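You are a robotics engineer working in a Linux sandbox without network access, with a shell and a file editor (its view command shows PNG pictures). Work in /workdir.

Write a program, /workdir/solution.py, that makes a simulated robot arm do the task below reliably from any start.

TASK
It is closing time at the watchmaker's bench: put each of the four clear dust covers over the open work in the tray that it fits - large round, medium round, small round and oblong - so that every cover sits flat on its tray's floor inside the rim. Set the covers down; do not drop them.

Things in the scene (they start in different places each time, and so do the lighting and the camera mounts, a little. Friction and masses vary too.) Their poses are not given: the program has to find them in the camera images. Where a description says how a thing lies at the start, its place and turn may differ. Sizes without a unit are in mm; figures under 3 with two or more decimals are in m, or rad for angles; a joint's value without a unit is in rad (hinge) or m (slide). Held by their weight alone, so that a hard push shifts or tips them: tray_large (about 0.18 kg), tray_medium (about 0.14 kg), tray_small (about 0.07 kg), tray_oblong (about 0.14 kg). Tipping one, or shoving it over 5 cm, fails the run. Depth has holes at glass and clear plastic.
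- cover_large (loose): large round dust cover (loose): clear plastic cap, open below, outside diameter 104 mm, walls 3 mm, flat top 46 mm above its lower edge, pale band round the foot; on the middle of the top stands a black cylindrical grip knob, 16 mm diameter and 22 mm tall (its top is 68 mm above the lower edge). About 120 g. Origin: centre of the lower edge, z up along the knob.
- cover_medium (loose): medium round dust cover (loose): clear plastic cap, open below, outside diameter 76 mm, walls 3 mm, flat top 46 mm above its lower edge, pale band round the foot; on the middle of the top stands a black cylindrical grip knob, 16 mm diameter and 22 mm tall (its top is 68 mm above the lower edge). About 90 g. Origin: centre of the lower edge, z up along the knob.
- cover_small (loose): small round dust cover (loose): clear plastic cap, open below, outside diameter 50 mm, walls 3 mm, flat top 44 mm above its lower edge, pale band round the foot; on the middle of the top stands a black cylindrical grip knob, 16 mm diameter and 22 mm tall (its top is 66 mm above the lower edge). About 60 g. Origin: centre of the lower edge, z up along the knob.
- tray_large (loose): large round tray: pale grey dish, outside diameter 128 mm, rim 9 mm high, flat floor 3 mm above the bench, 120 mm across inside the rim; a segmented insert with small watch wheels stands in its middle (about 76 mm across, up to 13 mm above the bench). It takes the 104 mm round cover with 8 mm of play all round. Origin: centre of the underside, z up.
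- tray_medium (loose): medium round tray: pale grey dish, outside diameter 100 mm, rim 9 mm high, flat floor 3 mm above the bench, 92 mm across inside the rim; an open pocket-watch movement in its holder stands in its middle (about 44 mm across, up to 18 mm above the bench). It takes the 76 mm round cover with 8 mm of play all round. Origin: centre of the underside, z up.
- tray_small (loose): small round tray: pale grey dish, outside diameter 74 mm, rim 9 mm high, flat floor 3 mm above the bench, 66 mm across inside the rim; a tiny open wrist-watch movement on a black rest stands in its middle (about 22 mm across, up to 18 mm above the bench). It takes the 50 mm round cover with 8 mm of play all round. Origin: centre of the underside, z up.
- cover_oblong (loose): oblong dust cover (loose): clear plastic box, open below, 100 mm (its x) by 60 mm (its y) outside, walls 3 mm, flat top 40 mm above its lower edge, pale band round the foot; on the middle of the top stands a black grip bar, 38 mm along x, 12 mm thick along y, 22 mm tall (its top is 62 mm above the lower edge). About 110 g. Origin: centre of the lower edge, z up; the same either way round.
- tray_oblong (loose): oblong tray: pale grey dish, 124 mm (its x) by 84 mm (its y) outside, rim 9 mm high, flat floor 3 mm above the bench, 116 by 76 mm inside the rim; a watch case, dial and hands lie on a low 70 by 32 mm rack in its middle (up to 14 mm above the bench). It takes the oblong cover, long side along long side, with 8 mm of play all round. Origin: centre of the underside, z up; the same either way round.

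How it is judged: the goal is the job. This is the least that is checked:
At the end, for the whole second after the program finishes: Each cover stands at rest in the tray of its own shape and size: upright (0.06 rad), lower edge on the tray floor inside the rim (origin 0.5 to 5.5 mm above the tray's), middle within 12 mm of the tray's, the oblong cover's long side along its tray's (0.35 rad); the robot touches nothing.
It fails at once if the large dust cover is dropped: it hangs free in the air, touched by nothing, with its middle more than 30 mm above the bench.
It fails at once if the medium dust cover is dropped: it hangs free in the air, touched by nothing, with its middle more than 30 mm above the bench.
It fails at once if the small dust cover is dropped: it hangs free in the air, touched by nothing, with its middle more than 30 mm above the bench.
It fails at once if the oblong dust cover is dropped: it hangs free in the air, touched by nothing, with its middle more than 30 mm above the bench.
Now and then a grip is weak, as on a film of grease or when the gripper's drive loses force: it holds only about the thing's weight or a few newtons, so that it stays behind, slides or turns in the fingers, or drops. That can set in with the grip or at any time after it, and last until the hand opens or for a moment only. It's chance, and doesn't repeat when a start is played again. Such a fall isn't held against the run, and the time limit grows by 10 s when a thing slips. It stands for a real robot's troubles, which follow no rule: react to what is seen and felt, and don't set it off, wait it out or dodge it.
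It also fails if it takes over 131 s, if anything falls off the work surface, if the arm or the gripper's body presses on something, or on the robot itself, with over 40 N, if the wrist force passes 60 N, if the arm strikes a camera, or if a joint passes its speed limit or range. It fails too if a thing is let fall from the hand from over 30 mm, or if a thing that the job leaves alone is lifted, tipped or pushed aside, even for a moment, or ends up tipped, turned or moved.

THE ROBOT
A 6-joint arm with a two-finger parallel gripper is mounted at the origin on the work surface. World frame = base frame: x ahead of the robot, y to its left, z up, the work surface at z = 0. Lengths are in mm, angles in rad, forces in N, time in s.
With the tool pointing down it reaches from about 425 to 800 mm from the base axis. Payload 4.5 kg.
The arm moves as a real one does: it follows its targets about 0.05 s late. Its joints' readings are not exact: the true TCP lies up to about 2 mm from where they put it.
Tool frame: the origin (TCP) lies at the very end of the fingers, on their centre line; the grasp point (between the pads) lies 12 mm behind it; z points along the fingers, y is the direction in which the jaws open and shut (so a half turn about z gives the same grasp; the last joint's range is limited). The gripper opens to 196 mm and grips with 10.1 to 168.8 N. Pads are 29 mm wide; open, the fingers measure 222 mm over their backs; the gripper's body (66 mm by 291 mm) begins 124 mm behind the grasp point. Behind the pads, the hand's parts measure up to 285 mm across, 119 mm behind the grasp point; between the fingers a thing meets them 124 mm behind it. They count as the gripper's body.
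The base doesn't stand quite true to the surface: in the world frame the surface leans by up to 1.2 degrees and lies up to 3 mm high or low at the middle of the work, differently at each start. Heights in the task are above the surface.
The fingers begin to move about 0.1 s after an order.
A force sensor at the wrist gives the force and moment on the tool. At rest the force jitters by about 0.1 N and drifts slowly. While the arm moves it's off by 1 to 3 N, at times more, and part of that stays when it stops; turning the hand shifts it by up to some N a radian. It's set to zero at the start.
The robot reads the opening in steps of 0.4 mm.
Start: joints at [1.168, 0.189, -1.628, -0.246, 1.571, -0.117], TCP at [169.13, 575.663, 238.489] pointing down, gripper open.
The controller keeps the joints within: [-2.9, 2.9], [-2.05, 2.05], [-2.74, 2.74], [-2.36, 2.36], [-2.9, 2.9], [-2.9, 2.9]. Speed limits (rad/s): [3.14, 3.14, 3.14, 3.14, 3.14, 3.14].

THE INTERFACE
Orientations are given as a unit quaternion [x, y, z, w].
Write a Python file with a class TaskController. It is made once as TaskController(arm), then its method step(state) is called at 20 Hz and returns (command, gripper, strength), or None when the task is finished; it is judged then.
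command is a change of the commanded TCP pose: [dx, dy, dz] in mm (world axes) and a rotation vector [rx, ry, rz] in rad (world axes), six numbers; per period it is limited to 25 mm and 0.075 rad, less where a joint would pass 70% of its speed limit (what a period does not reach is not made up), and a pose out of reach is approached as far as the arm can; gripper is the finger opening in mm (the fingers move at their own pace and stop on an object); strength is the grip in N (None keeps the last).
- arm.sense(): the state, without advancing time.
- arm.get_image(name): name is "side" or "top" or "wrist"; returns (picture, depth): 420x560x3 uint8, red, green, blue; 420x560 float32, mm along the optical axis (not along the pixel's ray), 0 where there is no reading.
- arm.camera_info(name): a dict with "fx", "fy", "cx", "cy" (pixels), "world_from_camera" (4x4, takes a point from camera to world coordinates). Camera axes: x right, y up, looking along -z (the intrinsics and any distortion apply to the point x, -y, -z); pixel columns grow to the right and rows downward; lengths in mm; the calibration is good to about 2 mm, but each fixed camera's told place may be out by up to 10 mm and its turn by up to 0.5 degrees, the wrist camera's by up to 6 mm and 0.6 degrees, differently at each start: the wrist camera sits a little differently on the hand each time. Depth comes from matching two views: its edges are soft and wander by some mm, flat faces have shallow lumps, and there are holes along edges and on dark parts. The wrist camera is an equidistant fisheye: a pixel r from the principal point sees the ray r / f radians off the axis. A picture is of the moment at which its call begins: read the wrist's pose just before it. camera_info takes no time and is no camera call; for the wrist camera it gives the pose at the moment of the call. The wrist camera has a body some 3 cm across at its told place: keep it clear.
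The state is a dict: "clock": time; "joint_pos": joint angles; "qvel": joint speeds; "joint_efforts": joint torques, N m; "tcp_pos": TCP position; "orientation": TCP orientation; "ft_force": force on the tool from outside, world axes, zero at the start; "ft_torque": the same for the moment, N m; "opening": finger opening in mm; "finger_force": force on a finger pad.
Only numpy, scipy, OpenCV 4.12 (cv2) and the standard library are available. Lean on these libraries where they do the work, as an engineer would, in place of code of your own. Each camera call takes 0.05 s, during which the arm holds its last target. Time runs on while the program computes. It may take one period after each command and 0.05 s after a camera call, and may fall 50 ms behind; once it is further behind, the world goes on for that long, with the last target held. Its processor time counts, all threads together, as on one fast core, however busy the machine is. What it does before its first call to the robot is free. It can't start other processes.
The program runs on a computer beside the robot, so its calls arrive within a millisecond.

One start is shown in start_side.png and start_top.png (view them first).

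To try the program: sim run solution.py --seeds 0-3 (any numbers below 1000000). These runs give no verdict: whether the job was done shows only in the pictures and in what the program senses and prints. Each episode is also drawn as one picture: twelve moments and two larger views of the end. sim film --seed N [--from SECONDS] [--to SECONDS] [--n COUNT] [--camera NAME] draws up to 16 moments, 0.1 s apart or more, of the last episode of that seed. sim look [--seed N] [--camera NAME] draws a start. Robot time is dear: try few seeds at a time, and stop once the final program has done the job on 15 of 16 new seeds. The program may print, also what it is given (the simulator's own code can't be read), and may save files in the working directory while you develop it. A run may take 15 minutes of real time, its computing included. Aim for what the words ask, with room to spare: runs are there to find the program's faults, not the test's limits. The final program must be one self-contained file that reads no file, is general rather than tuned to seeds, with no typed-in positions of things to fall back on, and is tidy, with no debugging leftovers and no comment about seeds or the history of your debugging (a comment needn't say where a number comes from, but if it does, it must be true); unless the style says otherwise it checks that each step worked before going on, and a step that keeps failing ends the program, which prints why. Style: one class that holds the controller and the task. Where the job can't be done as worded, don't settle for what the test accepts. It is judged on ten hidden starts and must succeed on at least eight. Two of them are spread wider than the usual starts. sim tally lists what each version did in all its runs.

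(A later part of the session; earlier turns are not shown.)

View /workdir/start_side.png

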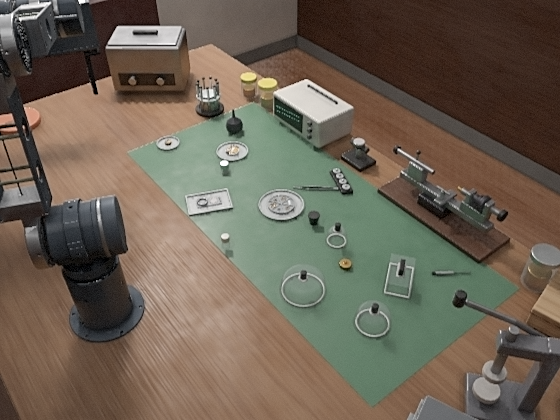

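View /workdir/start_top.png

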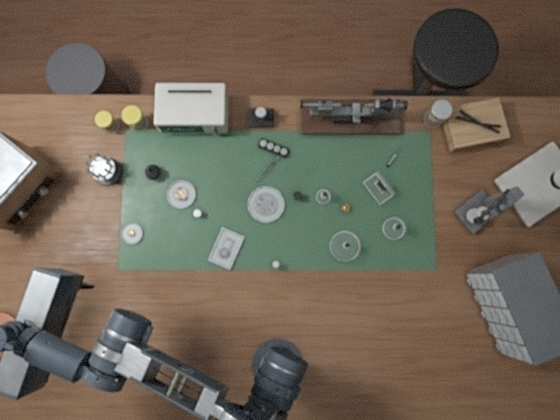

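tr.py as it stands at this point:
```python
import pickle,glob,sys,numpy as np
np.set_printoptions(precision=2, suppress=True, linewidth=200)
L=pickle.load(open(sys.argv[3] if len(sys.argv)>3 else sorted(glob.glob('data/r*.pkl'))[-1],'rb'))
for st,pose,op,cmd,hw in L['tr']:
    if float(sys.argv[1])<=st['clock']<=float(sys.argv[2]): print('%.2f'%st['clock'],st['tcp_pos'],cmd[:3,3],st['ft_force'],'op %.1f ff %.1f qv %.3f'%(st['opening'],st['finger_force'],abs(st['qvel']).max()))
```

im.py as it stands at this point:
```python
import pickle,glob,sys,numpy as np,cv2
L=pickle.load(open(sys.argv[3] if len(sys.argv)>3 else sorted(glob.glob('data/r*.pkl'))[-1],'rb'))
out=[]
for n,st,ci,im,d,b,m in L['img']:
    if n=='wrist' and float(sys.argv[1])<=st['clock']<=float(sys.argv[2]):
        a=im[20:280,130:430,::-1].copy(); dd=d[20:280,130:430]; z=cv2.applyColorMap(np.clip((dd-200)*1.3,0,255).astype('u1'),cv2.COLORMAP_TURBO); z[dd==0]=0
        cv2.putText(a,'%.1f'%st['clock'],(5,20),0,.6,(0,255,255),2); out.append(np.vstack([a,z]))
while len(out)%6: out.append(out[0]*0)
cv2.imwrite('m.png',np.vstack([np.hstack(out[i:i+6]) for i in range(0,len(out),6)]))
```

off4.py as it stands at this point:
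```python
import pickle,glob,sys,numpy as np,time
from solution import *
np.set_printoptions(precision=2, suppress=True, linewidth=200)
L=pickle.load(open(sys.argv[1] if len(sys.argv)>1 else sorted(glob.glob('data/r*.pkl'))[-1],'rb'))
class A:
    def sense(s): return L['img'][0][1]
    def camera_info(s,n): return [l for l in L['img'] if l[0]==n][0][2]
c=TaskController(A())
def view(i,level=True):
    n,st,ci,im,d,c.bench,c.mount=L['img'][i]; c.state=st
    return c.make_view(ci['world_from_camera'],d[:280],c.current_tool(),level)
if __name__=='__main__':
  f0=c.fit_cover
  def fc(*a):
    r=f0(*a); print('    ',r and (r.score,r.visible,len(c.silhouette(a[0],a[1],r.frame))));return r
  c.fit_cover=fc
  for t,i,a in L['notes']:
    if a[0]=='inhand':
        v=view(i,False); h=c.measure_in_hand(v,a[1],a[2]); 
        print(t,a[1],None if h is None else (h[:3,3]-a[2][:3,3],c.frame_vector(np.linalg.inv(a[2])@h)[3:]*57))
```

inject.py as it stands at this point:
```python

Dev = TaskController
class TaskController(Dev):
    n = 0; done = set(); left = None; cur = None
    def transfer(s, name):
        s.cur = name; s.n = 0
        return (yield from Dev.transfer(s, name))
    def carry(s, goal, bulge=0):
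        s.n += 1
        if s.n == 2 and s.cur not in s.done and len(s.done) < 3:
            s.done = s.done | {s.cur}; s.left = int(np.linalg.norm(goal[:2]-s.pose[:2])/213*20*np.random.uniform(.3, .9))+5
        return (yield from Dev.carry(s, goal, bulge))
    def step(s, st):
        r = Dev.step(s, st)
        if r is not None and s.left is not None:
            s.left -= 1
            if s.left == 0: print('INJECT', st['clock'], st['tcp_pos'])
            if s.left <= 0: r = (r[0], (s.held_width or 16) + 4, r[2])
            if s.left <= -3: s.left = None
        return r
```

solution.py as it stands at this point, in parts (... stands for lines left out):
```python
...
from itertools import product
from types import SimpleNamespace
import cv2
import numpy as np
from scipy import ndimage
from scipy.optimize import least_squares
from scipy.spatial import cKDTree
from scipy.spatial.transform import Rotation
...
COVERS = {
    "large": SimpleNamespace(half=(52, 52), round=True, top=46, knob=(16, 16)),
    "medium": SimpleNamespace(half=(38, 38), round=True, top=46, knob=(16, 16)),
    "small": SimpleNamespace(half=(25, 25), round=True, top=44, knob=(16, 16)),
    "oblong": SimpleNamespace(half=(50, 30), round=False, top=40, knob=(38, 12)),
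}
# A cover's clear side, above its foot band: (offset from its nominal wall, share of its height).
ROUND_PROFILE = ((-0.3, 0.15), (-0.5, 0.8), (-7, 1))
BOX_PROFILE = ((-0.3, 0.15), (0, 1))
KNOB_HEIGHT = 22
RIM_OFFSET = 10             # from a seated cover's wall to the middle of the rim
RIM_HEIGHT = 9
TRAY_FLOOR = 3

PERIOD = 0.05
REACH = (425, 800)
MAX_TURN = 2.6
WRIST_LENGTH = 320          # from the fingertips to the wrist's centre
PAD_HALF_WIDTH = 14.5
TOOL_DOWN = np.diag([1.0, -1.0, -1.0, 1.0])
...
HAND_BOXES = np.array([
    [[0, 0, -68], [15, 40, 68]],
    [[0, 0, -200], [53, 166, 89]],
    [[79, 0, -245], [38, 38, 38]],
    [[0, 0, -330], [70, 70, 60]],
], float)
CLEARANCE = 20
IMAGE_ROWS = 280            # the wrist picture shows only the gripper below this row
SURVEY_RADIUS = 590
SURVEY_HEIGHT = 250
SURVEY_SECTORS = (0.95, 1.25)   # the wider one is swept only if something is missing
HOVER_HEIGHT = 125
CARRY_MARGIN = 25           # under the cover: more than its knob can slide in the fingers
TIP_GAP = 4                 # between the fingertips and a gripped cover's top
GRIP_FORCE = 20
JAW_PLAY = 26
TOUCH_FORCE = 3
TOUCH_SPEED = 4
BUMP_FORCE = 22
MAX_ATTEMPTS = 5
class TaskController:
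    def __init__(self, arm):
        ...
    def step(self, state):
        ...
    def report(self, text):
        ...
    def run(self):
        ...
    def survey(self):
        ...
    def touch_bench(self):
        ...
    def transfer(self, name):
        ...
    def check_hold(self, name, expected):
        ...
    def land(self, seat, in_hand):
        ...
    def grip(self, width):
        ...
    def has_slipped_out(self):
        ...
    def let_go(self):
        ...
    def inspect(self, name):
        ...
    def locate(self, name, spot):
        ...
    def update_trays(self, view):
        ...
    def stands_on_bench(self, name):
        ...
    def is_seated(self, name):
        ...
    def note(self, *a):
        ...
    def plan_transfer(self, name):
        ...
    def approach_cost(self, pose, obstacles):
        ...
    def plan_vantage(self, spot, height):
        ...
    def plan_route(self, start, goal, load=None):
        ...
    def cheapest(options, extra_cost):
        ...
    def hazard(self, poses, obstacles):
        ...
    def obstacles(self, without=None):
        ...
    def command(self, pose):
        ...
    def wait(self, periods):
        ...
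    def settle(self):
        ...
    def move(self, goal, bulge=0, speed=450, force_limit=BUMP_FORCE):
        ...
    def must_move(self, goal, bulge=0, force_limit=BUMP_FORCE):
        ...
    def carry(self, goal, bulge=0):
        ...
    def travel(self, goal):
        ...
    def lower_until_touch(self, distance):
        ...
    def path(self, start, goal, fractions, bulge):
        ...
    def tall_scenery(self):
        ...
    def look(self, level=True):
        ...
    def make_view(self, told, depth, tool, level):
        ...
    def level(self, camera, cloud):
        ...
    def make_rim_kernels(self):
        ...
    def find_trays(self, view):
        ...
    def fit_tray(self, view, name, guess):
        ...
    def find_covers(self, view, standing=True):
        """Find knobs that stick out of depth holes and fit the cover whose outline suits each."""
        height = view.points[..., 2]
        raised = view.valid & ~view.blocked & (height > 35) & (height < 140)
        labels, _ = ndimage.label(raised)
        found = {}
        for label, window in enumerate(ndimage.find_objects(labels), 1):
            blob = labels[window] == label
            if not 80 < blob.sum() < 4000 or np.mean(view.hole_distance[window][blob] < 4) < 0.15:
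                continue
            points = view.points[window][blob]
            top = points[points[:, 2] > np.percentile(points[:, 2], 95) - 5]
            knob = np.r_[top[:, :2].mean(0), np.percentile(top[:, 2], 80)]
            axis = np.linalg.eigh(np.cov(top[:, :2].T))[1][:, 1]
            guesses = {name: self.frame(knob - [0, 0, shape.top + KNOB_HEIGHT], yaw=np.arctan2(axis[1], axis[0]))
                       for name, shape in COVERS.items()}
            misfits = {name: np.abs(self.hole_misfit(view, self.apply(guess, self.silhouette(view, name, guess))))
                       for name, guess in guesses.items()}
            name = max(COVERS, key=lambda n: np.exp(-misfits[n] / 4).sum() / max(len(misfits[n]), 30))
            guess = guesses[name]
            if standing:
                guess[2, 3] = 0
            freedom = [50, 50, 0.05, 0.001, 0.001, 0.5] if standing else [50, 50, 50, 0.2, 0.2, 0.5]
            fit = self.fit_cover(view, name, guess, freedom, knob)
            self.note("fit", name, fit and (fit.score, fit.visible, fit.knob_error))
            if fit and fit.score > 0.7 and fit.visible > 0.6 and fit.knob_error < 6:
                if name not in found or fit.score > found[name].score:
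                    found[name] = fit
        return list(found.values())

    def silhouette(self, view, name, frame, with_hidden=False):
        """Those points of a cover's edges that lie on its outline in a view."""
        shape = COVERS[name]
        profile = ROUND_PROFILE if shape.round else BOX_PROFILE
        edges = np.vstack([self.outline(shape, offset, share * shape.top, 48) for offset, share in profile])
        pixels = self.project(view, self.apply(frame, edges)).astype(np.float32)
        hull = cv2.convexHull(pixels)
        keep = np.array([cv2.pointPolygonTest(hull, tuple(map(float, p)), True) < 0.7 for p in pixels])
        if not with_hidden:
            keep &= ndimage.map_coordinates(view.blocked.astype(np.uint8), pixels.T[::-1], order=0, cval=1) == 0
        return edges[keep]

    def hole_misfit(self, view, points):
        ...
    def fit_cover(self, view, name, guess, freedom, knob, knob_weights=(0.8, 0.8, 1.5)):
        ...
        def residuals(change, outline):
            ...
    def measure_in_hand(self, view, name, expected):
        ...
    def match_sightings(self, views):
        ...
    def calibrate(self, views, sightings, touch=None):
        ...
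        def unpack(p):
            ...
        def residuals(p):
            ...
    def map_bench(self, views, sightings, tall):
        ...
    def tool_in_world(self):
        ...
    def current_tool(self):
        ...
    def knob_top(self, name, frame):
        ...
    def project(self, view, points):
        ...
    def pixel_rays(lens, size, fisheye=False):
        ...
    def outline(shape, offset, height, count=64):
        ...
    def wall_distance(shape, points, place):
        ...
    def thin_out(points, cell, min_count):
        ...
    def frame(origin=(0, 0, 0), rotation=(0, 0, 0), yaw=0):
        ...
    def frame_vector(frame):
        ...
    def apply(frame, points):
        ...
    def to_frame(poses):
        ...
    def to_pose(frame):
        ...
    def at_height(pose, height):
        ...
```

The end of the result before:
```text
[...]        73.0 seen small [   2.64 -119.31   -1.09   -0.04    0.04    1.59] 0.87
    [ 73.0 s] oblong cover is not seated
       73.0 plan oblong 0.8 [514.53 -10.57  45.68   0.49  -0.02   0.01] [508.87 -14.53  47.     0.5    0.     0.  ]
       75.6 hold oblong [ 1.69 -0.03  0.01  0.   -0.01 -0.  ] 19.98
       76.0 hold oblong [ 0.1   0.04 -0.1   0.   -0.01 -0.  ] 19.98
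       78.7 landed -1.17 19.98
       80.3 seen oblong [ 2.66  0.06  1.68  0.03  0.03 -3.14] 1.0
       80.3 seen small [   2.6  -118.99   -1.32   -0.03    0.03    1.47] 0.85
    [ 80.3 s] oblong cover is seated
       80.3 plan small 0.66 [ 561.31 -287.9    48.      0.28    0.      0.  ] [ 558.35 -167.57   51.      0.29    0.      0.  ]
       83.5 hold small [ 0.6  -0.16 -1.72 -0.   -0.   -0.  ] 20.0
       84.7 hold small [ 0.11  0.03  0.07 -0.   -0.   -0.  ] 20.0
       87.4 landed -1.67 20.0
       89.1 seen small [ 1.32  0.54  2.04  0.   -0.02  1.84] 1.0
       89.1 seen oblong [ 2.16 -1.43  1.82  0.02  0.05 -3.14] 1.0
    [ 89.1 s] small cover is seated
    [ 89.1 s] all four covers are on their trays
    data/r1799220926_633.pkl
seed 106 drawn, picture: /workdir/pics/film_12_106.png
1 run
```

```bash
cd /workdir; python3 tr.py 51.2 52.8; echo; python3 tr.py 70.6 71.9;python3 tr.py 64.4 65.6; python3 im.py 48 81; python3 -c "
import pickle,glob
L=pickle.load(open(sorted(glob.glob('data/r*.pkl'))[-1],'rb'))
for t,i,a in L['notes']:
    if a[0]=='trayfit' and t>45: print(t,a)"
```

View /workdir/m.png

```text
51.23 [ 443.28 -128.73   65.41] [ 443.19 -128.47   54.44] [ 1.17  0.37 -0.99] op 41.9 ff 0.0 qv 0.622
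51.27 [ 443.13 -128.57   58.83] [ 443.21 -128.45   52.81] [ 0.75  0.08 -2.01] op 41.9 ff 0.0 qv 0.452
51.33 [ 442.95 -128.45   54.54] [ 443.21 -128.45   52.81] [ 0.91  0.15 -2.5 ] op 41.9 ff 0.0 qv 0.227
51.38 [ 442.9  -128.39   52.89] [ 443.21 -128.45   52.81] [ 0.62  0.03 -1.51] op 41.9 ff 0.0 qv 0.051
51.42 [ 443.15 -128.44   52.93] [ 443.21 -128.45   52.81] [ 1.43 -0.33  1.35] op 41.9 ff 0.0 qv 0.011
51.48 [ 443.19 -128.41   52.95] [ 443.21 -128.45   52.81] [ 1.16 -0.2   0.42] op 41.9 ff 0.0 qv 0.001
51.52 [ 443.2  -128.38   52.95] [ 443.21 -128.45   52.81] [ 0.9  -0.28  0.63] op 41.9 ff 0.0 qv 0.002
51.58 [ 443.21 -128.36   52.95] [ 443.21 -128.45   52.81] [1.02 0.01 0.48] op 37.1 ff 0.0 qv 0.003
51.62 [ 443.22 -128.34   52.95] [ 443.21 -128.45   52.81] [ 0.84 -0.15  0.44] op 28.2 ff 0.0 qv 0.004
51.67 [ 443.22 -128.32   52.95] [ 443.21 -128.45   52.81] [ 0.7  -0.17  0.28] op 17.8 ff 0.0 qv 0.004
51.73 [ 443.25 -128.34   52.97] [ 443.21 -128.45   52.81] [ 0.57 -0.12  0.8 ] op 15.6 ff 20.0 qv 0.002
51.77 [ 443.25 -128.34   52.98] [ 443.21 -128.45   52.81] [0.66 0.3  0.47] op 15.6 ff 20.0 qv 0.004
51.83 [ 443.27 -128.34   53.03] [ 443.21 -128.45   52.81] [ 0.6   0.24 -0.18] op 15.6 ff 20.0 qv 0.005
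51.88 [ 443.3  -128.35   53.08] [ 443.2  -128.46   53.62] [1.01 0.2  0.45] op 15.6 ff 11.2 qv 0.005
51.92 [ 443.37 -128.39   53.34] [ 443.17 -128.48   55.85] [ 1.54 -0.07 -0.09] op 15.6 ff 5.6 qv 0.034
51.98 [ 443.07 -128.27   54.18] [ 443.12 -128.52   59.22] [ 0.95 -0.26 -1.39] op 16.0 ff 5.1 qv 0.155
52.02 [ 442.69 -128.12   56.25] [ 443.06 -128.57   63.45] [ 0.47 -0.62 -1.94] op 15.6 ff 5.1 qv 0.267
52.08 [ 442.62 -128.08   59.7 ] [ 442.99 -128.62   68.24] [ 0.61 -0.88 -1.15] op 15.6 ff 5.1 qv 0.343
52.12 [ 442.68 -128.11   64.1 ] [ 442.92 -128.68   73.33] [ 1.38 -0.18 -0.92] op 15.6 ff 5.1 qv 0.398
52.17 [ 442.73 -128.13   69.02] [ 442.84 -128.74   78.41] [ 1.13 -0.39 -1.02] op 14.8 ff 4.7 qv 0.428
52.23 [ 442.81 -128.16   74.21] [ 442.84 -128.74   78.41] [ 1.22 -0.78  0.33] op 5.9 ff 0.0 qv 0.430
52.27 [ 443.29 -128.36   78.6 ] [ 442.84 -128.74   78.41] [ 1.51 -0.1   4.03] op 1.9 ff 0.0 qv 0.134
52.33 [ 443.68 -128.51   79.69] [ 442.84 -128.74   78.41] [ 1.47 -0.23  1.64] op 0.7 ff 0.0 qv 0.010
52.38 [ 443.5  -128.44   79.56] [ 442.84 -128.74   78.41] [1.37 0.18 0.21] op 0.4 ff 0.0 qv 0.004
52.42 [ 443.46 -128.42   79.53] [ 442.84 -128.74   78.41] [ 1.13 -0.16 -0.11] op 4.5 ff 0.0 qv 0.002
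52.48 [ 443.46 -128.42   79.53] [ 442.83 -128.75   79.44] [ 1.35 -0.06 -0.26] op 6.7 ff 0.0 qv 0.005
52.52 [ 443.18 -128.35   79.37] [ 442.8  -128.78   81.37] [ 1.73 -0.39 -1.14] op 7.4 ff 0.0 qv 0.062
52.58 [ 442.4  -128.13   79.59] [ 442.79 -128.79   82.41] [ 0.85  0.02 -1.94] op 7.8 ff 0.0 qv 0.147
52.62 [ 442.21 -128.13   80.95] [ 442.79 -128.79   82.41] [ 0.89 -0.15 -0.13] op 7.8 ff 0.0 qv 0.109
52.67 [ 442.54 -128.33   82.19] [ 442.79 -128.79   82.41] [ 1.36 -0.2   0.8 ] op 7.8 ff 0.0 qv 0.026
52.73 [ 442.76 -128.47   82.58] [ 442.79 -128.79   82.41] [ 1.22 -0.37  0.52] op 7.8 ff 0.0 qv 0.003
52.77 [ 442.72 -128.51   82.57] [ 442.79 -128.79   82.41] [ 0.85 -0.25  0.19] op 12.6 ff 0.0 qv 0.003

70.64 [513.75 -11.76  46.51] [513.63 -11.8   46.13] [ 1.79 -0.37  1.29] op 37.8 ff 0.0 qv 0.011
70.69 [513.79 -11.72  46.53] [513.63 -11.8   46.13] [ 1.5  -0.49  0.7 ] op 37.8 ff 0.0 qv 0.003
70.74 [513.79 -11.67  46.53] [513.63 -11.8   46.13] [ 1.3  -0.45  0.68] op 37.8 ff 0.0 qv 0.003
70.79 [513.79 -11.64  46.53] [513.63 -11.8   46.13] [ 1.35 -0.22  0.5 ] op 33.0 ff 0.0 qv 0.002
70.84 [513.79 -11.61  46.53] [513.63 -11.8   46.13] [ 1.59 -0.06  0.49] op 24.1 ff 0.0 qv 0.002
70.89 [513.79 -11.59  46.53] [513.63 -11.8   46.13] [ 1.6 -0.2  0.5] op 14.1 ff 0.0 qv 0.005
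70.94 [513.95 -11.76  46.67] [513.63 -11.8   46.13] [-0.26 -0.37  4.39] op 11.9 ff 19.9 qv 0.007
70.99 [513.96 -11.78  46.68] [513.63 -11.8   46.13] [ 0.06 -0.84  4.58] op 11.9 ff 19.9 qv 0.002
71.04 [513.96 -11.77  46.68] [513.63 -11.8   46.13] [-0.13 -0.41  4.76] op 11.9 ff 19.9 qv 0.002
71.09 [513.95 -11.79  46.67] [513.62 -11.81  46.88] [ 1.77 -0.87  2.55] op 11.9 ff 14.8 qv 0.004
71.14 [513.9  -11.76  46.72] [513.59 -11.84  48.94] [ 1.38 -0.15 -0.3 ] op 11.9 ff 4.7 qv 0.022
71.19 [513.41 -11.67  47.25] [513.55 -11.87  52.09] [ 1.48 -0.83 -1.1 ] op 11.9 ff 4.0 qv 0.139
71.24 [512.89 -11.56  49.01] [513.49 -11.92  56.08] [ 0.82 -0.89 -1.54] op 11.9 ff 3.9 qv 0.230
71.29 [512.8  -11.54  52.23] [513.42 -11.97  60.67] [ 0.85 -0.14 -0.85] op 11.9 ff 3.9 qv 0.305
71.34 [512.92 -11.56  56.49] [513.35 -12.03  65.63] [ 1.08 -0.06 -0.83] op 11.9 ff 3.9 qv 0.353
71.39 [513.   -11.59  61.28] [513.28 -12.09  70.7 ] [ 1.11  0.14 -0.81] op 11.9 ff 3.9 qv 0.390
71.44 [513.1  -11.6   66.41] [513.28 -12.09  70.7 ] [ 1.43 -0.65 -0.2 ] op 5.9 ff 0.0 qv 0.403
71.49 [513.58 -11.69  70.81] [513.28 -12.09  70.7 ] [ 1.22 -0.06  4.19] op 2.2 ff 0.0 qv 0.123
71.54 [514.   -11.78  71.96] [513.28 -12.09  70.7 ] [ 1.57 -0.22  2.35] op 0.7 ff 0.0 qv 0.010
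71.59 [513.81 -11.74  71.82] [513.28 -12.09  70.7 ] [ 1.56 -0.5   0.54] op 0.4 ff 0.0 qv 0.007
71.64 [513.78 -11.73  71.79] [513.28 -12.09  70.7 ] [ 1.29 -0.56  0.51] op 4.5 ff 0.0 qv 0.004
71.69 [513.78 -11.73  71.79] [513.26 -12.1   71.74] [ 1.15 -0.48  0.28] op 7.0 ff 0.0 qv 0.003
71.74 [513.52 -11.68  71.65] [513.24 -12.12  73.66] [ 2.04 -0.41 -0.59] op 7.8 ff 0.0 qv 0.057
71.79 [512.72 -11.58  71.83] [513.22 -12.13  74.7 ] [ 1.05 -0.38 -1.22] op 8.2 ff 0.0 qv 0.144
71.84 [512.53 -11.6   73.19] [513.22 -12.13  74.7 ] [ 0.77 -0.26  0.21] op 8.2 ff 0.0 qv 0.107
71.89 [512.9  -11.73  74.46] [513.22 -12.13  74.7 ] [0.95 0.02 1.09] op 8.2 ff 0.0 qv 0.026
64.42 [ 452.2  -408.35   38.75] [ 452.38 -408.55   38.76] [-0.11  0.52 -1.22] op 11.9 ff 20.0 qv 0.003
64.47 [ 452.2  -408.35   38.75] [ 452.37 -408.56   39.52] [-0.14  0.32 -1.18] op 11.9 ff 20.0 qv 0.002
64.52 [ 452.22 -408.36   38.9 ] [ 452.34 -408.58   41.67] [ 0.24  0.25 -1.51] op 11.9 ff 18.9 qv 0.018
64.57 [ 452.1  -408.22   39.69] [ 452.29 -408.62   45.04] [ 0.26  0.36 -2.3 ] op 11.9 ff 18.6 qv 0.105
64.62 [ 451.9  -407.99   41.71] [ 452.22 -408.67   49.42] [ 0.31  0.79 -2.65] op 11.9 ff 18.6 qv 0.185
64.67 [ 451.88 -407.97   45.22] [ 452.15 -408.73   54.64] [ 0.39 -0.64 -2.44] op 11.9 ff 18.6 qv 0.248
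64.72 [ 452.03 -408.07   49.97] [ 452.07 -408.8    60.52] [ 0.71 -0.39 -2.14] op 11.9 ff 18.6 qv 0.303
64.77 [ 452.18 -408.22   55.57] [ 451.97 -408.87   66.85] [-0.09  0.06 -1.54] op 11.9 ff 18.6 qv 0.345
64.82 [ 452.27 -408.32   61.69] [ 451.88 -408.95   73.47] [-0.46  0.09 -1.19] op 11.9 ff 18.6 qv 0.378
64.87 [ 452.31 -408.37   68.18] [ 451.78 -409.02   80.18] [ 0.67  0.45 -1.42] op 11.9 ff 18.6 qv 0.404
64.92 [ 452.35 -408.4    74.9 ] [ 451.69 -409.1    86.79] [ 0.42  0.05 -1.79] op 11.9 ff 18.6 qv 0.414
64.97 [ 452.35 -408.47   81.69] [ 451.6  -409.17   93.13] [ 0.45 -0.01 -1.  ] op 11.9 ff 18.6 qv 0.411
65.02 [ 452.32 -408.57   88.35] [ 451.51 -409.24   99.  ] [ 0.37 -0.15 -0.58] op 11.9 ff 18.6 qv 0.400
65.07 [ 452.29 -408.68   94.72] [ 451.44 -409.3   104.22] [ 0.44 -0.33 -0.72] op 11.9 ff 18.6 qv 0.378
65.12 [ 452.25 -408.78  100.59] [ 451.38 -409.35  108.61] [ 0.31 -0.34 -0.98] op 11.9 ff 18.6 qv 0.340
65.17 [ 452.22 -408.88  105.79] [ 451.33 -409.39  111.97] [ 0.26 -0.18 -0.54] op 11.9 ff 18.6 qv 0.293
65.22 [ 452.16 -408.99  110.09] [ 451.3  -409.41  114.12] [ 0.93  0.09 -0.32] op 11.9 ff 18.6 qv 0.231
65.27 [ 452.05 -409.1   113.28] [ 451.29 -409.42  114.88] [0.49 0.13 0.33] op 11.9 ff 18.6 qv 0.163
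65.32 [ 451.94 -409.2   115.2 ] [ 451.29 -409.42  114.88] [ 0.46 -0.14  0.69] op 11.9 ff 18.6 qv 0.078
65.37 [ 451.8  -409.23  115.78] [ 451.29 -409.42  114.88] [ 0.22 -0.03 -0.36] op 11.9 ff 18.6 qv 0.020
65.42 [ 451.61 -409.19  115.66] [ 451.5  -408.74  114.89] [ 0.27  0.23 -1.23] op 11.9 ff 18.6 qv 0.004
65.52 [ 451.57 -409.23  115.65] [ 452.12 -406.73  114.93] [ 0.31  0.25 -1.02] op 11.9 ff 18.6 qv 0.003
65.57 [ 451.56 -408.7   115.53] [ 453.11 -403.45  114.98] [-0.43 -1.58 -0.52] op 11.9 ff 18.6 qv 0.095
48.85 ('trayfit', 'small', array([-2.00456548,  0.4589309 ]), np.float64(-0.0013361681085272742), np.float64(1.0), np.float64(1.0))
48.85 ('trayfit', 'large', array([-0.90740915,  1.49260322]), np.float64(1.6293544646810124e-06), np.float64(1.0), np.float64(0.625))
48.85 ('trayfit', 'small', array([-2.00422464,  0.45899621]), np.float64(-9.877064963553475e-08), np.float64(1.0), np.float64(1.0))
49.6417 ('trayfit', 'small', array([-1.70311803,  0.86957685]), np.float64(-0.0013353855601514312), np.float64(1.0), np.float64(1.0))
49.6417 ('trayfit', 'large', array([-1.24710665,  0.94830566]), np.float64(-1.5089562897212333e-06), np.float64(1.0), np.float64(0.59375))
49.6417 ('trayfit', 'small', array([-1.70277622,  0.86928693]), np.float64(5.837140905087809e-08), np.float64(1.0), np.float64(1.0))
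49.6417 ('trayfit', 'oblong', array([ 0.19255366, -2.05091052]), np.float64(-0.004578505359203768), np.float64(1.0), np.float64(0.578125))
53.875 ('trayfit', 'small', array([-1.4869734 ,  0.51313935]), np.float64(-0.0013357163567225617), np.float64(1.0), np.float64(0.984375))
53.875 ('trayfit', 'large', array([-1.79028696,  1.03873527]), np.float64(-1.0947056843667002e-06), np.float64(1.0), np.float64(0.484375))
53.875 ('trayfit', 'small', array([-1.48670798,  0.51294326]), np.float64(-2.8380451057986863e-07), np.float64(1.0), np.float64(0.984375))
53.875 ('trayfit', 'oblong', array([ 0.08425595, -2.61227658]), np.float64(0.0019640002295015168), np.float64(1.0), np.float64(0.546875))
62.3333 ('trayfit', 'large', array([-2.05524723,  0.78678745]), np.float64(-0.0013336465992322712), np.float64(1.0), np.float64(0.984375))
62.3333 ('trayfit', 'small', array([-2.2430514 ,  0.30478048]), np.float64(-0.0013361707519510637), np.float64(1.0), np.float64(1.0))
62.3333 ('trayfit', 'large', array([-2.05517317,  0.78675861]), np.float64(5.261379516053665e-06), np.float64(1.0), np.float64(0.984375))
62.3333 ('trayfit', 'small', array([-2.24245555,  0.30469973]), np.float64(7.249790812824322e-07), np.float64(1.0), np.float64(1.0))
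69.2667 ('trayfit', 'small', array([-0.67828028,  1.5892284 ]), np.float64(-0.001335967635050861), np.float64(1.0), np.float64(1.0))
69.2667 ('trayfit', 'small', array([-0.67812205,  1.58866461]), np.float64(-6.222481083548351e-08), np.float64(1.0), np.float64(1.0))
69.2667 ('trayfit', 'oblong', array([1.46247631, 1.2963688 ]), np.float64(-0.00037877464941329773), np.float64(1.0), np.float64(0.78125))
73.0417 ('trayfit', 'small', array([-1.12950715,  1.69355393]), np.float64(-0.0013354744577153085), np.float64(1.0), np.float64(1.0))
73.0417 ('trayfit', 'small', array([-1.12909994,  1.69305847]), np.float64(2.0346631091312859e-07), np.float64(1.0), np.float64(1.0))
73.0417 ('trayfit', 'oblong', array([2.14822615, 1.31719154]), np.float64(-0.005243926986277316), np.float64(1.0), np.float64(0.78125))
80.3167 ('trayfit', 'small', array([-0.67805293,  1.6330112 ]), np.float64(-0.0013357578307023259), np.float64(1.0), np.float64(1.0))
80.3167 ('trayfit', 'oblong', array([-0.94894563,  0.11254468]), np.float64(1.3875449536171361e-05), np.float64(1.0), np.float64(1.0))
80.3167 ('trayfit', 'small', array([-0.67798034,  1.63267329]), np.float64(-7.096813069299643e-09), np.float64(1.0), np.float64(1.0))
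80.3167 ('trayfit', 'oblong', array([-0.94890153,  0.11246643]), np.float64(1.2441513985468417e-05), np.float64(1.0), np.float64(1.0))
89.0583 ('trayfit', 'small', array([0.25200644, 0.50340792]), np.float64(-0.0013353314091866793), np.float64(1.0), np.float64(0.984375))
89.0583 ('trayfit', 'small', array([0.25205641, 0.50344454]), np.float64(-5.131244780343063e-07), np.float64(1.0), np.float64(0.984375))
```

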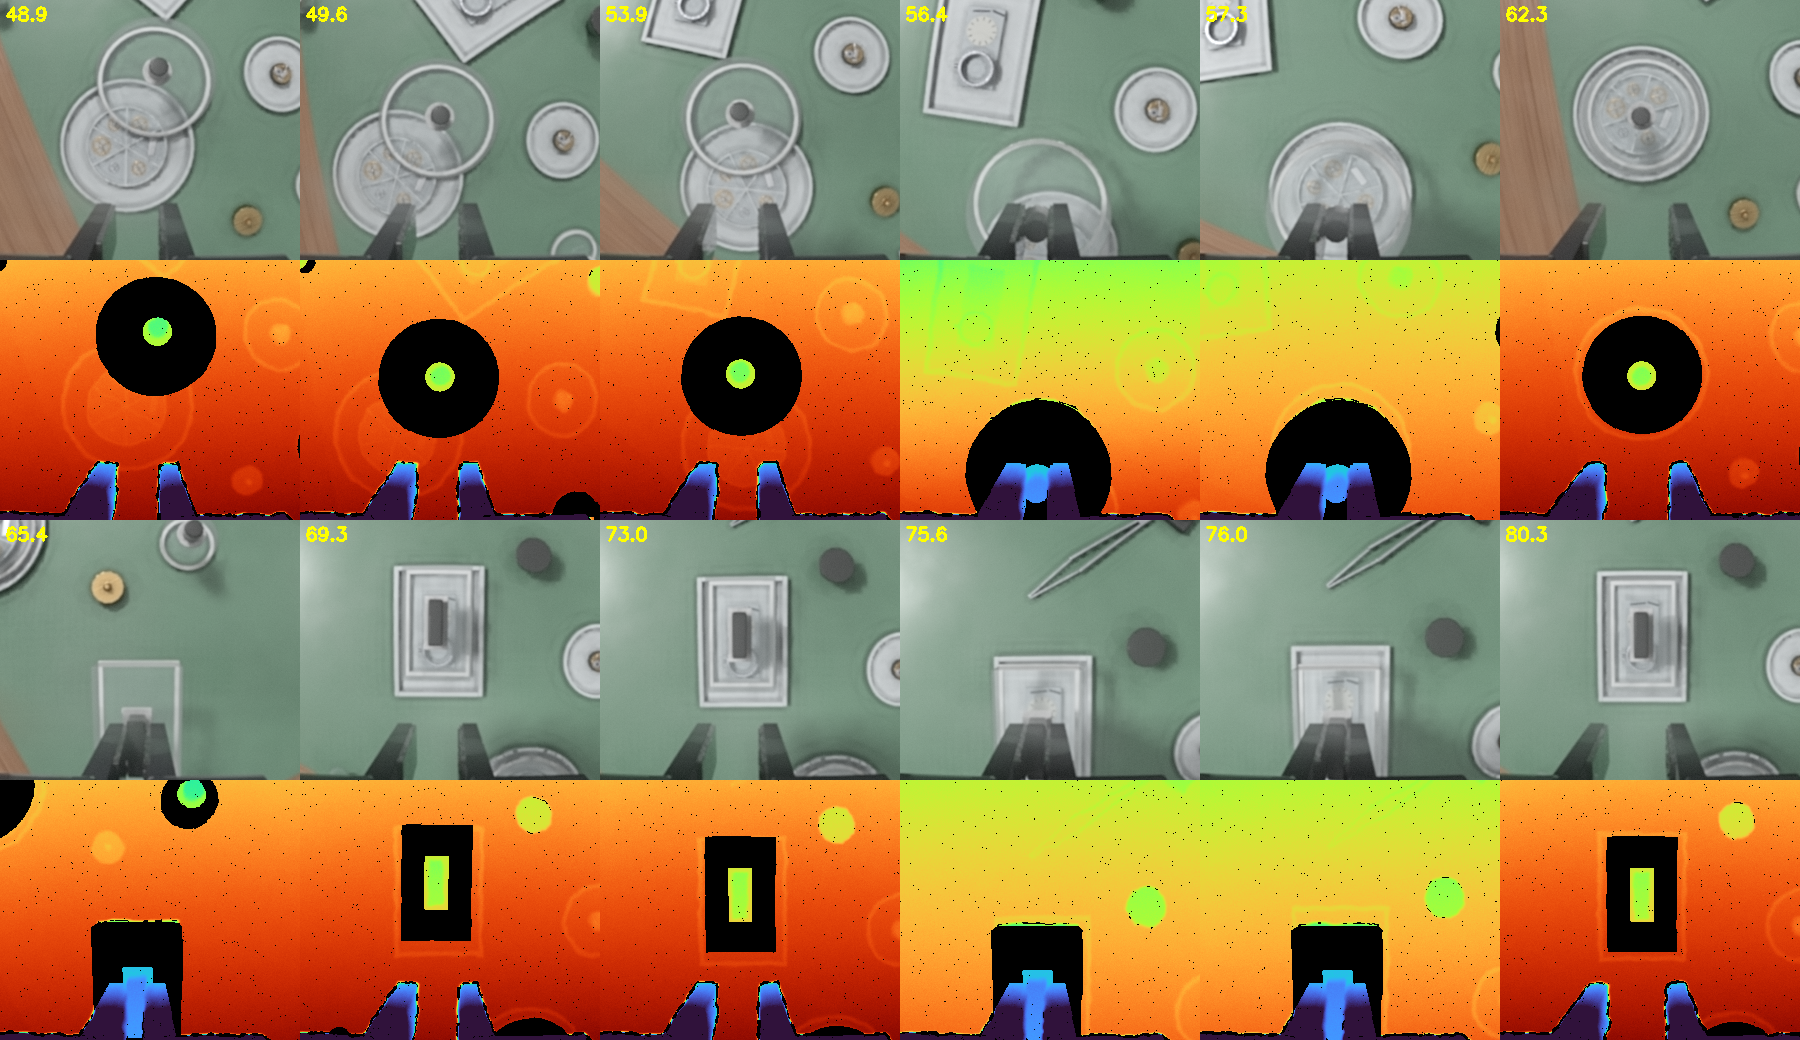

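```bash
cd /workdir; sed -i 's/uniform(.3, .9)/uniform(.25, .7)/; s/len(s.done) < 3/len(s.done) < 4/' inject.py; cat solution.py devtail.py inject.py > devdrop.py; sim run devdrop.py --seeds 107-108 | cut -c1-170 | grep -v -e hold -e landed
```

```text
seed 107: ran (66.52 s, 2.97 s of it while the program computed)
  peaks (forces smoothed over 0.04 s; joint_speed as a share of its limit): {'wrist_N': 19.34, 'joint_speed': 0.44}
  printed:
       22.5 calib [-1.62  0.65  2.28 -0.24 -0.24 -0.41  1.77 -0.35  0.25] 0.18 0.26 0.66
       22.5 plan small 1.58 [404.68 413.29  48.    -0.05   0.     0.  ] [397.95 188.41  51.    -0.06   0.     0.  ]
    INJECT 26.875 [415.25 294.87  92.92]
    [ 27.3 s] small cover: slipped out while being carried
       30.2 seen small [10.54 63.64 -0.29  0.01 -0.    1.44] 1.0
       30.8 seen small [11.01 64.12  0.09 -0.   -0.    1.92] 1.0
    [ 30.8 s] small cover is not seated
       30.8 plan small 2.04 [409.26 252.39  48.09  -0.6   -0.     0.  ] [397.95 188.41  51.    -0.45   0.     0.  ]
       39.9 seen small [ 0.19 -0.16  3.14 -0.    0.04  2.52] 1.0
    [ 39.9 s] small cover is seated
       39.9 plan medium 1.75 [ 467.14 -155.94   50.     -0.29    0.      0.  ] [487.63  41.66  53.    -0.09   0.     0.  ]
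    INJECT 44.0917 [ 481.48 -103.22   97.32]
    [ 44.5 s] medium cover: slipped out while being carried
       46.3 seen medium [  -0.18 -105.89   -0.54   -0.01   -0.     -2.44] 1.0
       46.3 seen small [ 0.84  1.48  1.86  0.03 -0.02  2.46] 0.84
       47.0 seen medium [  -0.3  -106.     -0.57   -0.     -0.01   -2.94] 1.0
       47.0 seen large [  28.63 -572.21   -0.39   -0.04    0.02    1.5 ] 1.0
       47.0 seen small [ 0.81  2.56  2.66 -0.02  0.13 -2.87] 0.88
    [ 47.0 s] medium cover is not seated
       47.0 plan medium 0.6 [486.71 -64.12  49.43   0.33   0.    -0.  ] [487.63  41.66  53.     0.3    0.     0.  ]
       55.1 seen small [ 0.61  1.27  2.54  0.04 -0.04  3.1 ] 0.93
       55.1 seen medium [ 0.48  0.08  2.78  0.   -0.01  1.8 ] 1.0
    [ 55.1 s] medium cover is seated
       55.1 plan large 1.12 [ 558.63 -296.89   50.      0.2     0.      0.  ] [534.13 275.1   53.     0.3    0.     0.  ]
    INJECT 60.075 [617.8  -15.53 110.13]
    [ 60.5 s] large cover: slipped out while being carried
       63.0 seen small [2.41 0.85 2.58 0.01 0.   2.13] 0.93
       63.9 seen medium [ 3.03 -0.13  2.83  0.01 -0.02 -2.79] 1.0
       63.9 seen small [ 3.01  1.41  2.29 -0.01 -0.01  2.63] 0.96
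       64.4 seen small [ 3.01  0.69  2.8  -0.    0.01  1.91] 0.98
       64.4 seen medium [ 2.78  0.27  2.69  0.    0.01 -2.71] 1.0
       65.0 seen small [2.38 1.37 2.4  0.02 0.01 0.84] 0.96
       65.0 seen medium [ 2.66  0.13  2.6  -0.01  0.    0.9 ] 1.0
    [ 65.0 s] giving up: the large cover cannot be found with its knob up
    data/r1799221027_966.pkl
seed 108: stopped at 87.56 s: the program stopped with an error, or used up its computing time (87.56 s, 2.96 s of it while the program computed)
  peaks (forces smoothed over 0.04 s; joint_speed as a share of its limit): {'wrist_N': 15.59, 'joint_speed': 0.44}
  printed:
    Traceback (most recent call last):
      File "/workdir/devdrop.py", line 871, in step
        r = Dev.step(s, st)
      File "/workdir/devdrop.py", line 856, in step
        f = 'data/r%d_%d.pkl' % (time.time(), os.getpid()%1000); pickle.dump(s.L, open(f, 'wb')); print(f)
                                                                 ~~~~~~~~~~~^^^^^^^^^^^^^^^^^^^^
    OSError: [Errno 27] File too large
       22.3 calib [ 0.16  4.06  3.43 -0.03 -0.09  0.2  -7.56  0.52 -1.1 ] 0.16 0.5 1.97
       22.3 plan oblong 1.8 [505.9  321.92  44.    -0.15   0.     0.  ] [446.81  54.28  47.    -0.27   0.     0.  ]
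    INJECT 26.825 [523.62 208.73 121.21]
    [ 27.3 s] oblong cover: slipped out while being carried
       28.9 seen oblong [63.07 94.28 -0.88 -0.    0.   -2.89] 0.98
       28.9 seen medium [124.14  53.82  -0.73  -0.04   0.01   1.06] 1.0
       28.9 seen small [-97.9  640.58  -0.82   0.    -0.     2.54] 1.0
       29.6 seen oblong [63.96 95.32 -0.94  0.03  0.01 -2.89] 1.0
       29.6 seen medium [123.87  54.38  -0.73  -0.03   0.02   1.24] 0.97
       29.6 seen small [-97.31 641.    -0.77   0.01  -0.02   1.86] 1.0
    [ 29.6 s] oblong cover is not seated
       29.6 plan oblong 0.59 [523.56 138.63  43.05  -0.16  -0.02   0.01] [446.81  54.28  47.    -0.27   0.     0.  ]
       38.2 seen oblong [ 1.    0.77  2.37 -0.01  0.03 -3.13] 1.0
    [ 38.2 s] oblong cover is seated
       38.2 plan small 1.6 [435.32 218.18  48.    -0.64   0.     0.  ] [ 535.51 -422.51   51.     -0.51    0.      0.  ]
    INJECT 43.4917 [ 643.63 -153.49   98.07]
    [ 43.9 s] small cover: slipped out while being carried
       45.5 seen small [ 85.81 194.43   6.56  -0.04  -0.17   1.53] 1.0
       46.2 seen small [ 85.45 195.58   6.39   0.2    0.07  -2.67] 1.0
    [ 46.2 s] small cover is not seated
       46.2 plan medium 0.7 [ 542.94 -128.14   50.     -0.02    0.      0.  ] [ 418.96 -182.23   53.      0.02    0.      0.  ]
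    INJECT 49.6583 [ 505.75 -148.37   97.59]
    [ 50.1 s] medium cover: slipped out while being carried
       51.6 seen medium [65.85 20.86  4.74  0.05  0.14  1.28] 1.0
       51.6 seen oblong [ 2.19  1.28  2.12 -0.02  0.07 -3.12] 1.0
       52.2 seen medium [66.41 21.3   4.4   0.02  0.13  0.84] 1.0
       52.2 seen oblong [ 2.04  1.08  2.18 -0.    0.05 -3.13] 1.0
    [ 52.2 s] medium cover is not seated
       52.2 plan medium 0.81 [ 488.75 -159.61   53.98   -0.02    0.11   -0.07] [ 416.17 -182.71   53.      0.02    0.      0.  ]
       61.0 seen small [ 84.02 195.27   6.33   0.24   0.12  -3.04] 0.96
       61.0 seen medium [-1.92  0.73  2.6   0.01 -0.    2.78] 1.0
    [ 61.0 s] medium cover is seated
       61.0 plan small 2.38 [ 613.97 -230.73   53.81    0.83   -0.16    0.02] [ 535.51 -422.51   51.      1.06    0.      0.  ]
       70.1 seen medium [-0.89  0.06  2.13  0.04 -0.01  1.6 ] 1.0
       70.1 seen small [ 0.54 -0.43  2.81 -0.02 -0.02  3.04] 1.0
    [ 70.1 s] small cover is seated
       70.1 plan large 1.86 [662.14 259.4   50.     0.53   0.     0.  ] [ 649.76 -210.18   53.      0.32    0.      0.  ]
    INJECT 75.9167 [646.69 133.69 102.97]
    [ 76.4 s] large cover: slipped out while being carried
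       77.9 seen large [ -7.88 285.37   3.73  -0.04  -0.1   -2.83] 1.0
       78.7 seen large [ -7.65 285.82   3.83  -0.03   0.08   1.92] 1.0
    [ 78.7 s] large cover is not seated
       78.7 plan large 1.33 [641.78  79.21  53.69   0.23   0.04  -0.06] [ 649.76 -210.18   53.      0.32    0.      0.  ]
       87.5 seen large [ 0.91  0.18  2.04  0.   -0.    1.9 ] 1.0
       87.5 seen small [ 0.19 -0.14  2.21 -0.04 -0.04 -2.63] 0.83
    [ 87.5 s] large cover is seated
    [ 87.5 s] all four covers are on their trays
seed 107 drawn, picture: /workdir/pics/film_14_107.png
seed 108 drawn, picture: /workdir/pics/film_14_108.png
2 run
```

```bash
cd /workdir; python3 im.py 57 66 data/r1799221027_966.pkl; ls -la data; df -h . | tail -1
```

View /workdir/m.png

View /workdir/pics/film_14_107.png

```text
total 642604
drwxr-xr-x 2 agent agent     4096 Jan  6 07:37 .
drwxr-xr-x 4 agent agent     4096 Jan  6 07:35 ..
-rw-r--r-- 1 agent agent 13239162 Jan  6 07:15 p1799219716.pkl
-rw-r--r-- 1 agent agent 26728767 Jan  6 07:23 r1799220213_258.pkl
-rw-r--r-- 1 agent agent 52189090 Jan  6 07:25 r1799220328_476.pkl
-rw-r--r-- 1 agent agent 47251980 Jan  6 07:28 r1799220531_346.pkl
-rw-r--r-- 1 agent agent 47241345 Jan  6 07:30 r1799220604_178.pkl
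-rw-r--r-- 1 agent agent 47122038 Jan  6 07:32 r1799220724_659.pkl
-rw-r--r-- 1 agent agent 47213860 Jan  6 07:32 r1799220727_661.pkl
-rw-r--r-- 1 agent agent 47239246 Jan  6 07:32 r1799220732_656.pkl
-rw-r--r-- 1 agent agent 47220990 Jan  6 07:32 r1799220733_660.pkl
-rw-r--r-- 1 agent agent 47196290 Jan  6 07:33 r1799220802_298.pkl
-rw-r--r-- 1 agent agent 47220781 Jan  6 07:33 r1799220806_523.pkl
-rw-r--r-- 1 agent agent 63986126 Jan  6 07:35 r1799220926_633.pkl
-rw-r--r-- 1 agent agent 57030679 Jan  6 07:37 r1799221027_966.pkl
-rw-r--r-- 1 agent agent 67108864 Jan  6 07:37 r1799221054_967.pkl
/dev/vda        252G  3.1G   79G   4% /
```

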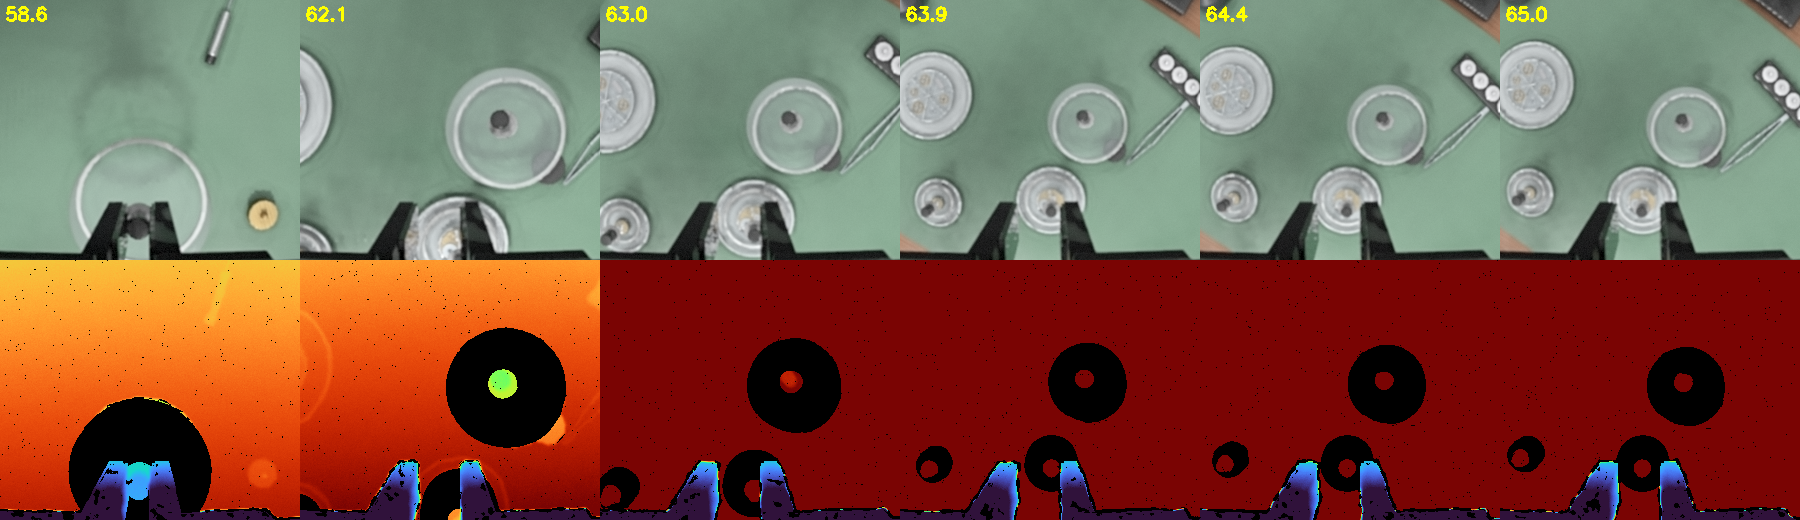

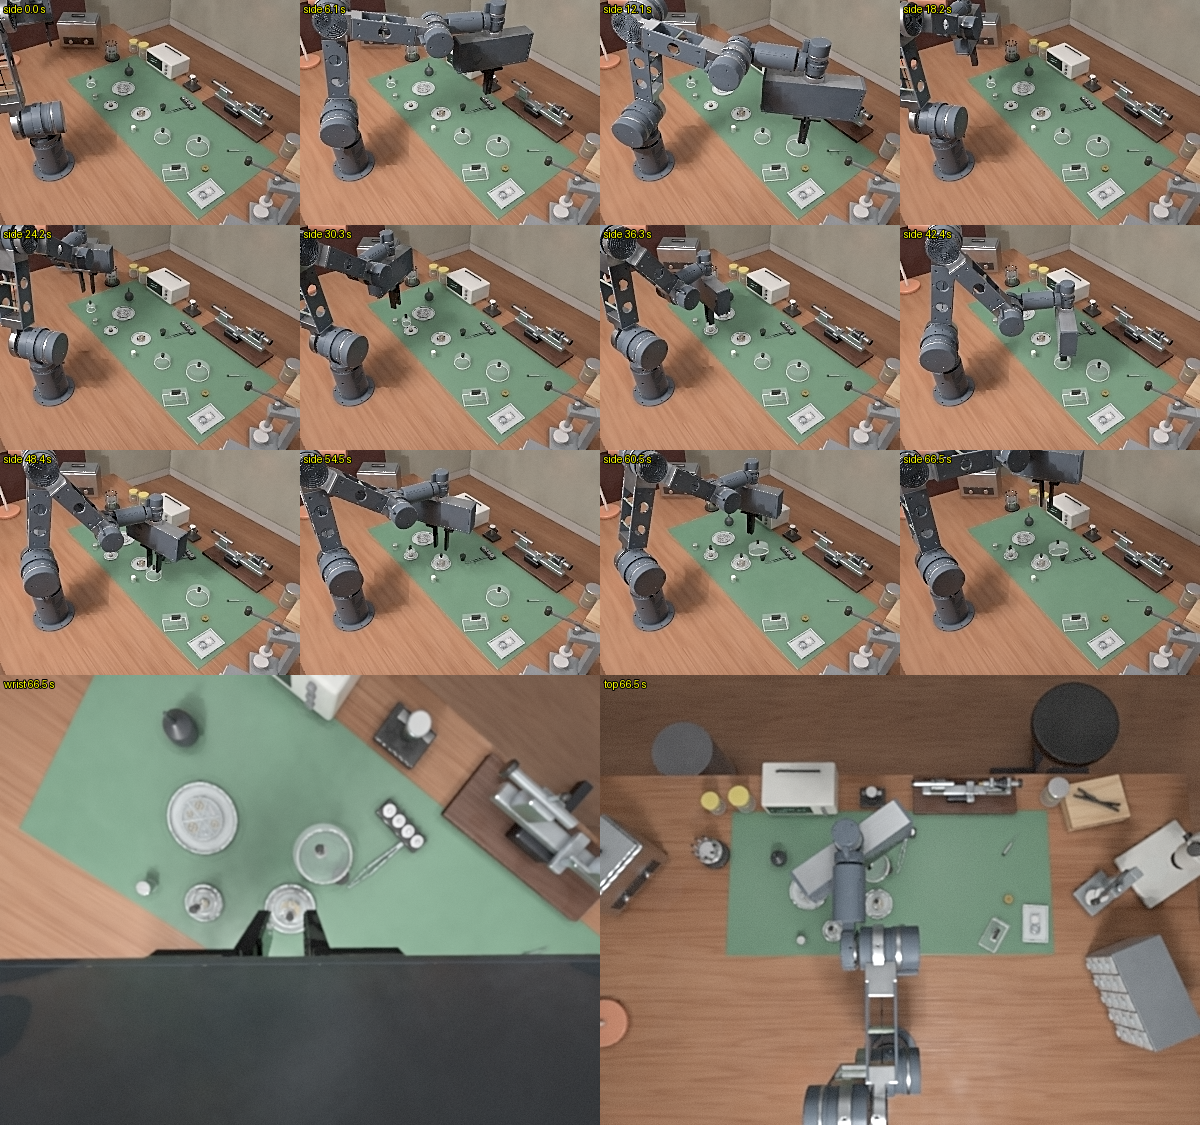

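```bash
cd /workdir; rm data/r1799221054_967.pkl; python3 - <<'E'
s=open('solution.py').read()
def rep(a,b):
    global s
    assert s.count(a)==1,(s.count(a),a); s=s.replace(a,b)
def sec(a,b,new):
    global s
    i=s.index(a); j=s.index(b,i); s=s[:i]+new+s[j:]
sec("            points = view.points[window][blob]","            if standing:\n",'''            name, guess, knob = self.guess_cover(view, view.points[window][blob], [0] if standing else COVER_TILTS)
''')
rep("    def silhouette(",'''    def guess_cover(self, view, knob_points, tilts):
        """The cover and rough frame that best explain the hole round a knob, and the knob's top."""
        best_score, best = -1, None
        for tilt in tilts:
            for direction in np.arange(0, 2 * np.pi, np.pi / 6) if tilt else [0]:
                tilted = self.frame(rotation=[tilt * np.cos(direction), tilt * np.sin(direction), 0])
                local = knob_points @ tilted[:3, :3]
                top = local[local[:, 2] > np.percentile(local[:, 2], 95) - 5]
                knob = np.r_[top[:, :2].mean(0), np.percentile(top[:, 2], 80)]
                axis = np.linalg.eigh(np.cov(top[:, :2].T))[1][:, 1]
                for name, shape in COVERS.items():
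                    foot = knob - [0, 0, shape.top + KNOB_HEIGHT]
                    guess = tilted @ self.frame(foot, yaw=np.arctan2(axis[1], axis[0]))
                    misfit = self.hole_misfit(view, self.apply(guess, self.silhouette(view, name, guess)))
                    score = np.exp(-np.abs(misfit) / 4).sum() / max(len(misfit), 30)
                    if score > best_score:
                        best_score, best = score, (name, guess, self.apply(tilted, knob))
            if best_score > 0.7:
                break
        return best

    def silhouette(''')
rep("KNOB_HEIGHT = 22\n","COVER_TILTS = (0, 0.15, 0.3, 0.45, 0.6)     # tried for a cover that may have fallen onto something\nKNOB_HEIGHT = 22\n")
open('solution.py','w').write(s)
E
cat > off6.py <<'E'
import off4
from off4 import *
c.note=lambda *a:print('     ',a)
for i,l in enumerate(L['img']):
    if l[1]['clock']>float(sys.argv[2]) and i in {i for t,i,a in L['notes'] if a[0] in('trayfit','fit')}:
        t=time.time();r=c.find_covers(view(i),False);print(l[1]['clock'],time.time()-t)
        for f in r: print('  ',f.name,f.frame[:3,3],f.frame[:3,2],f.score)
E
OMP_NUM_THREADS=1 python3 off6.py data/r1799221027_966.pkl 46
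```

```text
      ('fit', 'medium', (np.float64(1.0), 1.0, np.float64(0.2332528994219763)))
      ('fit', 'small', (np.float64(0.84375), 1.0, np.float64(0.15308340527477005)))
      ('fit', 'large', (np.float64(0.8857142857142857), 0.6481481481481481, np.float64(0.2463526334363365)))
46.3417 0.1609351634979248
   medium [486.81 -64.23  -0.54] [0. 0. 1.] 1.0
   small [398.8  189.89   1.86] [ 0.01 -0.02  1.  ] 0.84375
   large [ 559.41 -308.91   -8.9 ] [-0.01  0.27  0.96] 0.8857142857142857
      ('fit', 'medium', (np.float64(1.0), 1.0, np.float64(0.11871505570668615)))
      ('fit', 'large', (np.float64(1.0), 1.0, np.float64(0.7430293658731595)))
      ('fit', 'small', (np.float64(0.8805970149253731), 1.0, np.float64(0.4337687779662747)))
47.0417 0.11243557929992676
   medium [486.68 -64.34  -0.57] [0. 0. 1.] 1.0
   large [ 559.28 -297.27   -0.39] [-0.01  0.04  1.  ] 1.0
   small [398.43 191.2    2.6 ] [ 0.03 -0.1   0.99] 0.8805970149253731
      ('fit', 'small', (np.float64(0.9285714285714286), 1.0, np.float64(0.2222285103090842)))
      ('fit', 'medium', (np.float64(1.0), 1.0, np.float64(0.15368737314443137)))
55.0917 0.1014103889465332
   small [398.56 189.68   2.54] [ 0.02 -0.03  1.  ] 0.9285714285714286
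   medium [488.11  41.74   2.78] [-0.   -0.01  1.  ] 1.0
      ('fit', 'large', (np.float64(1.0), 0.9821428571428571, np.float64(0.2608050602326392)))
62.125 0.09853601455688477
   large [611.75  49.75  16.54] [0.08 0.32 0.94] 1.0
      ('fit', 'medium', (np.float64(0.5625), 0.5517241379310345, np.float64(1.0768318582995278)))
      ('fit', 'large', (np.float64(1.0), 1.0, np.float64(0.11549829589863443)))
      ('fit', 'medium', (np.float64(1.0), 0.5, np.float64(0.06579658099970778)))
      ('fit', 'small', (np.float64(0.9333333333333333), 0.8035714285714286, np.float64(0.0815464164637664)))
63.0083 0.2835814952850342
   large [612.39  49.8   16.62] [0.08 0.33 0.94] 1.0
   small [400.37 189.25   2.58] [0.01 0.   1.  ] 0.9333333333333333
      ('fit', 'large', (np.float64(1.0), 1.0, np.float64(0.10987911754962496)))
      ('fit', 'medium', (np.float64(1.0), 0.7321428571428571, np.float64(0.33443623338940326)))
      ('fit', 'small', (np.float64(0.9649122807017544), 1.0, np.float64(0.272256828697037)))
63.9167 0.1094655990600586
   large [612.74  49.61  16.7 ] [0.08 0.33 0.94] 1.0
   medium [490.66  41.51   2.83] [-0.01  0.01  1.  ] 1.0
   small [400.96 189.8    2.29] [-0.01 -0.01  1.  ] 0.9649122807017544
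      ('fit', 'large', (np.float64(1.0), 1.0, np.float64(0.17827664480568436)))
      ('fit', 'small', (np.float64(0.9824561403508771), 1.0, np.float64(0.2944423937168876)))
      ('fit', 'medium', (np.float64(1.0), 0.6428571428571429, np.float64(0.11782719973616013)))
64.4333 0.11102628707885742
   large [613.06  49.57  16.77] [0.07 0.33 0.94] 1.0
   small [400.96 189.08   2.8 ] [0.   0.01 1.  ] 0.9824561403508771
   medium [490.41  41.91   2.69] [ 0.   -0.01  1.  ] 1.0
      ('fit', 'large', (np.float64(1.0), 1.0, np.float64(0.16076924402870335)))
      ('fit', 'small', (np.float64(0.9649122807017544), 0.9827586206896551, np.float64(0.10590973210227368)))
      ('fit', 'medium', (np.float64(1.0), 0.6071428571428571, np.float64(0.254832931071111)))
64.9583 0.11522722244262695
   large [612.66  49.78  16.69] [0.08 0.33 0.94] 1.0
   small [400.34 189.77   2.4 ] [ 0.02 -0.01  1.  ] 0.9649122807017544
   medium [490.28  41.77   2.6 ] [0.   0.01 1.  ] 1.0
```

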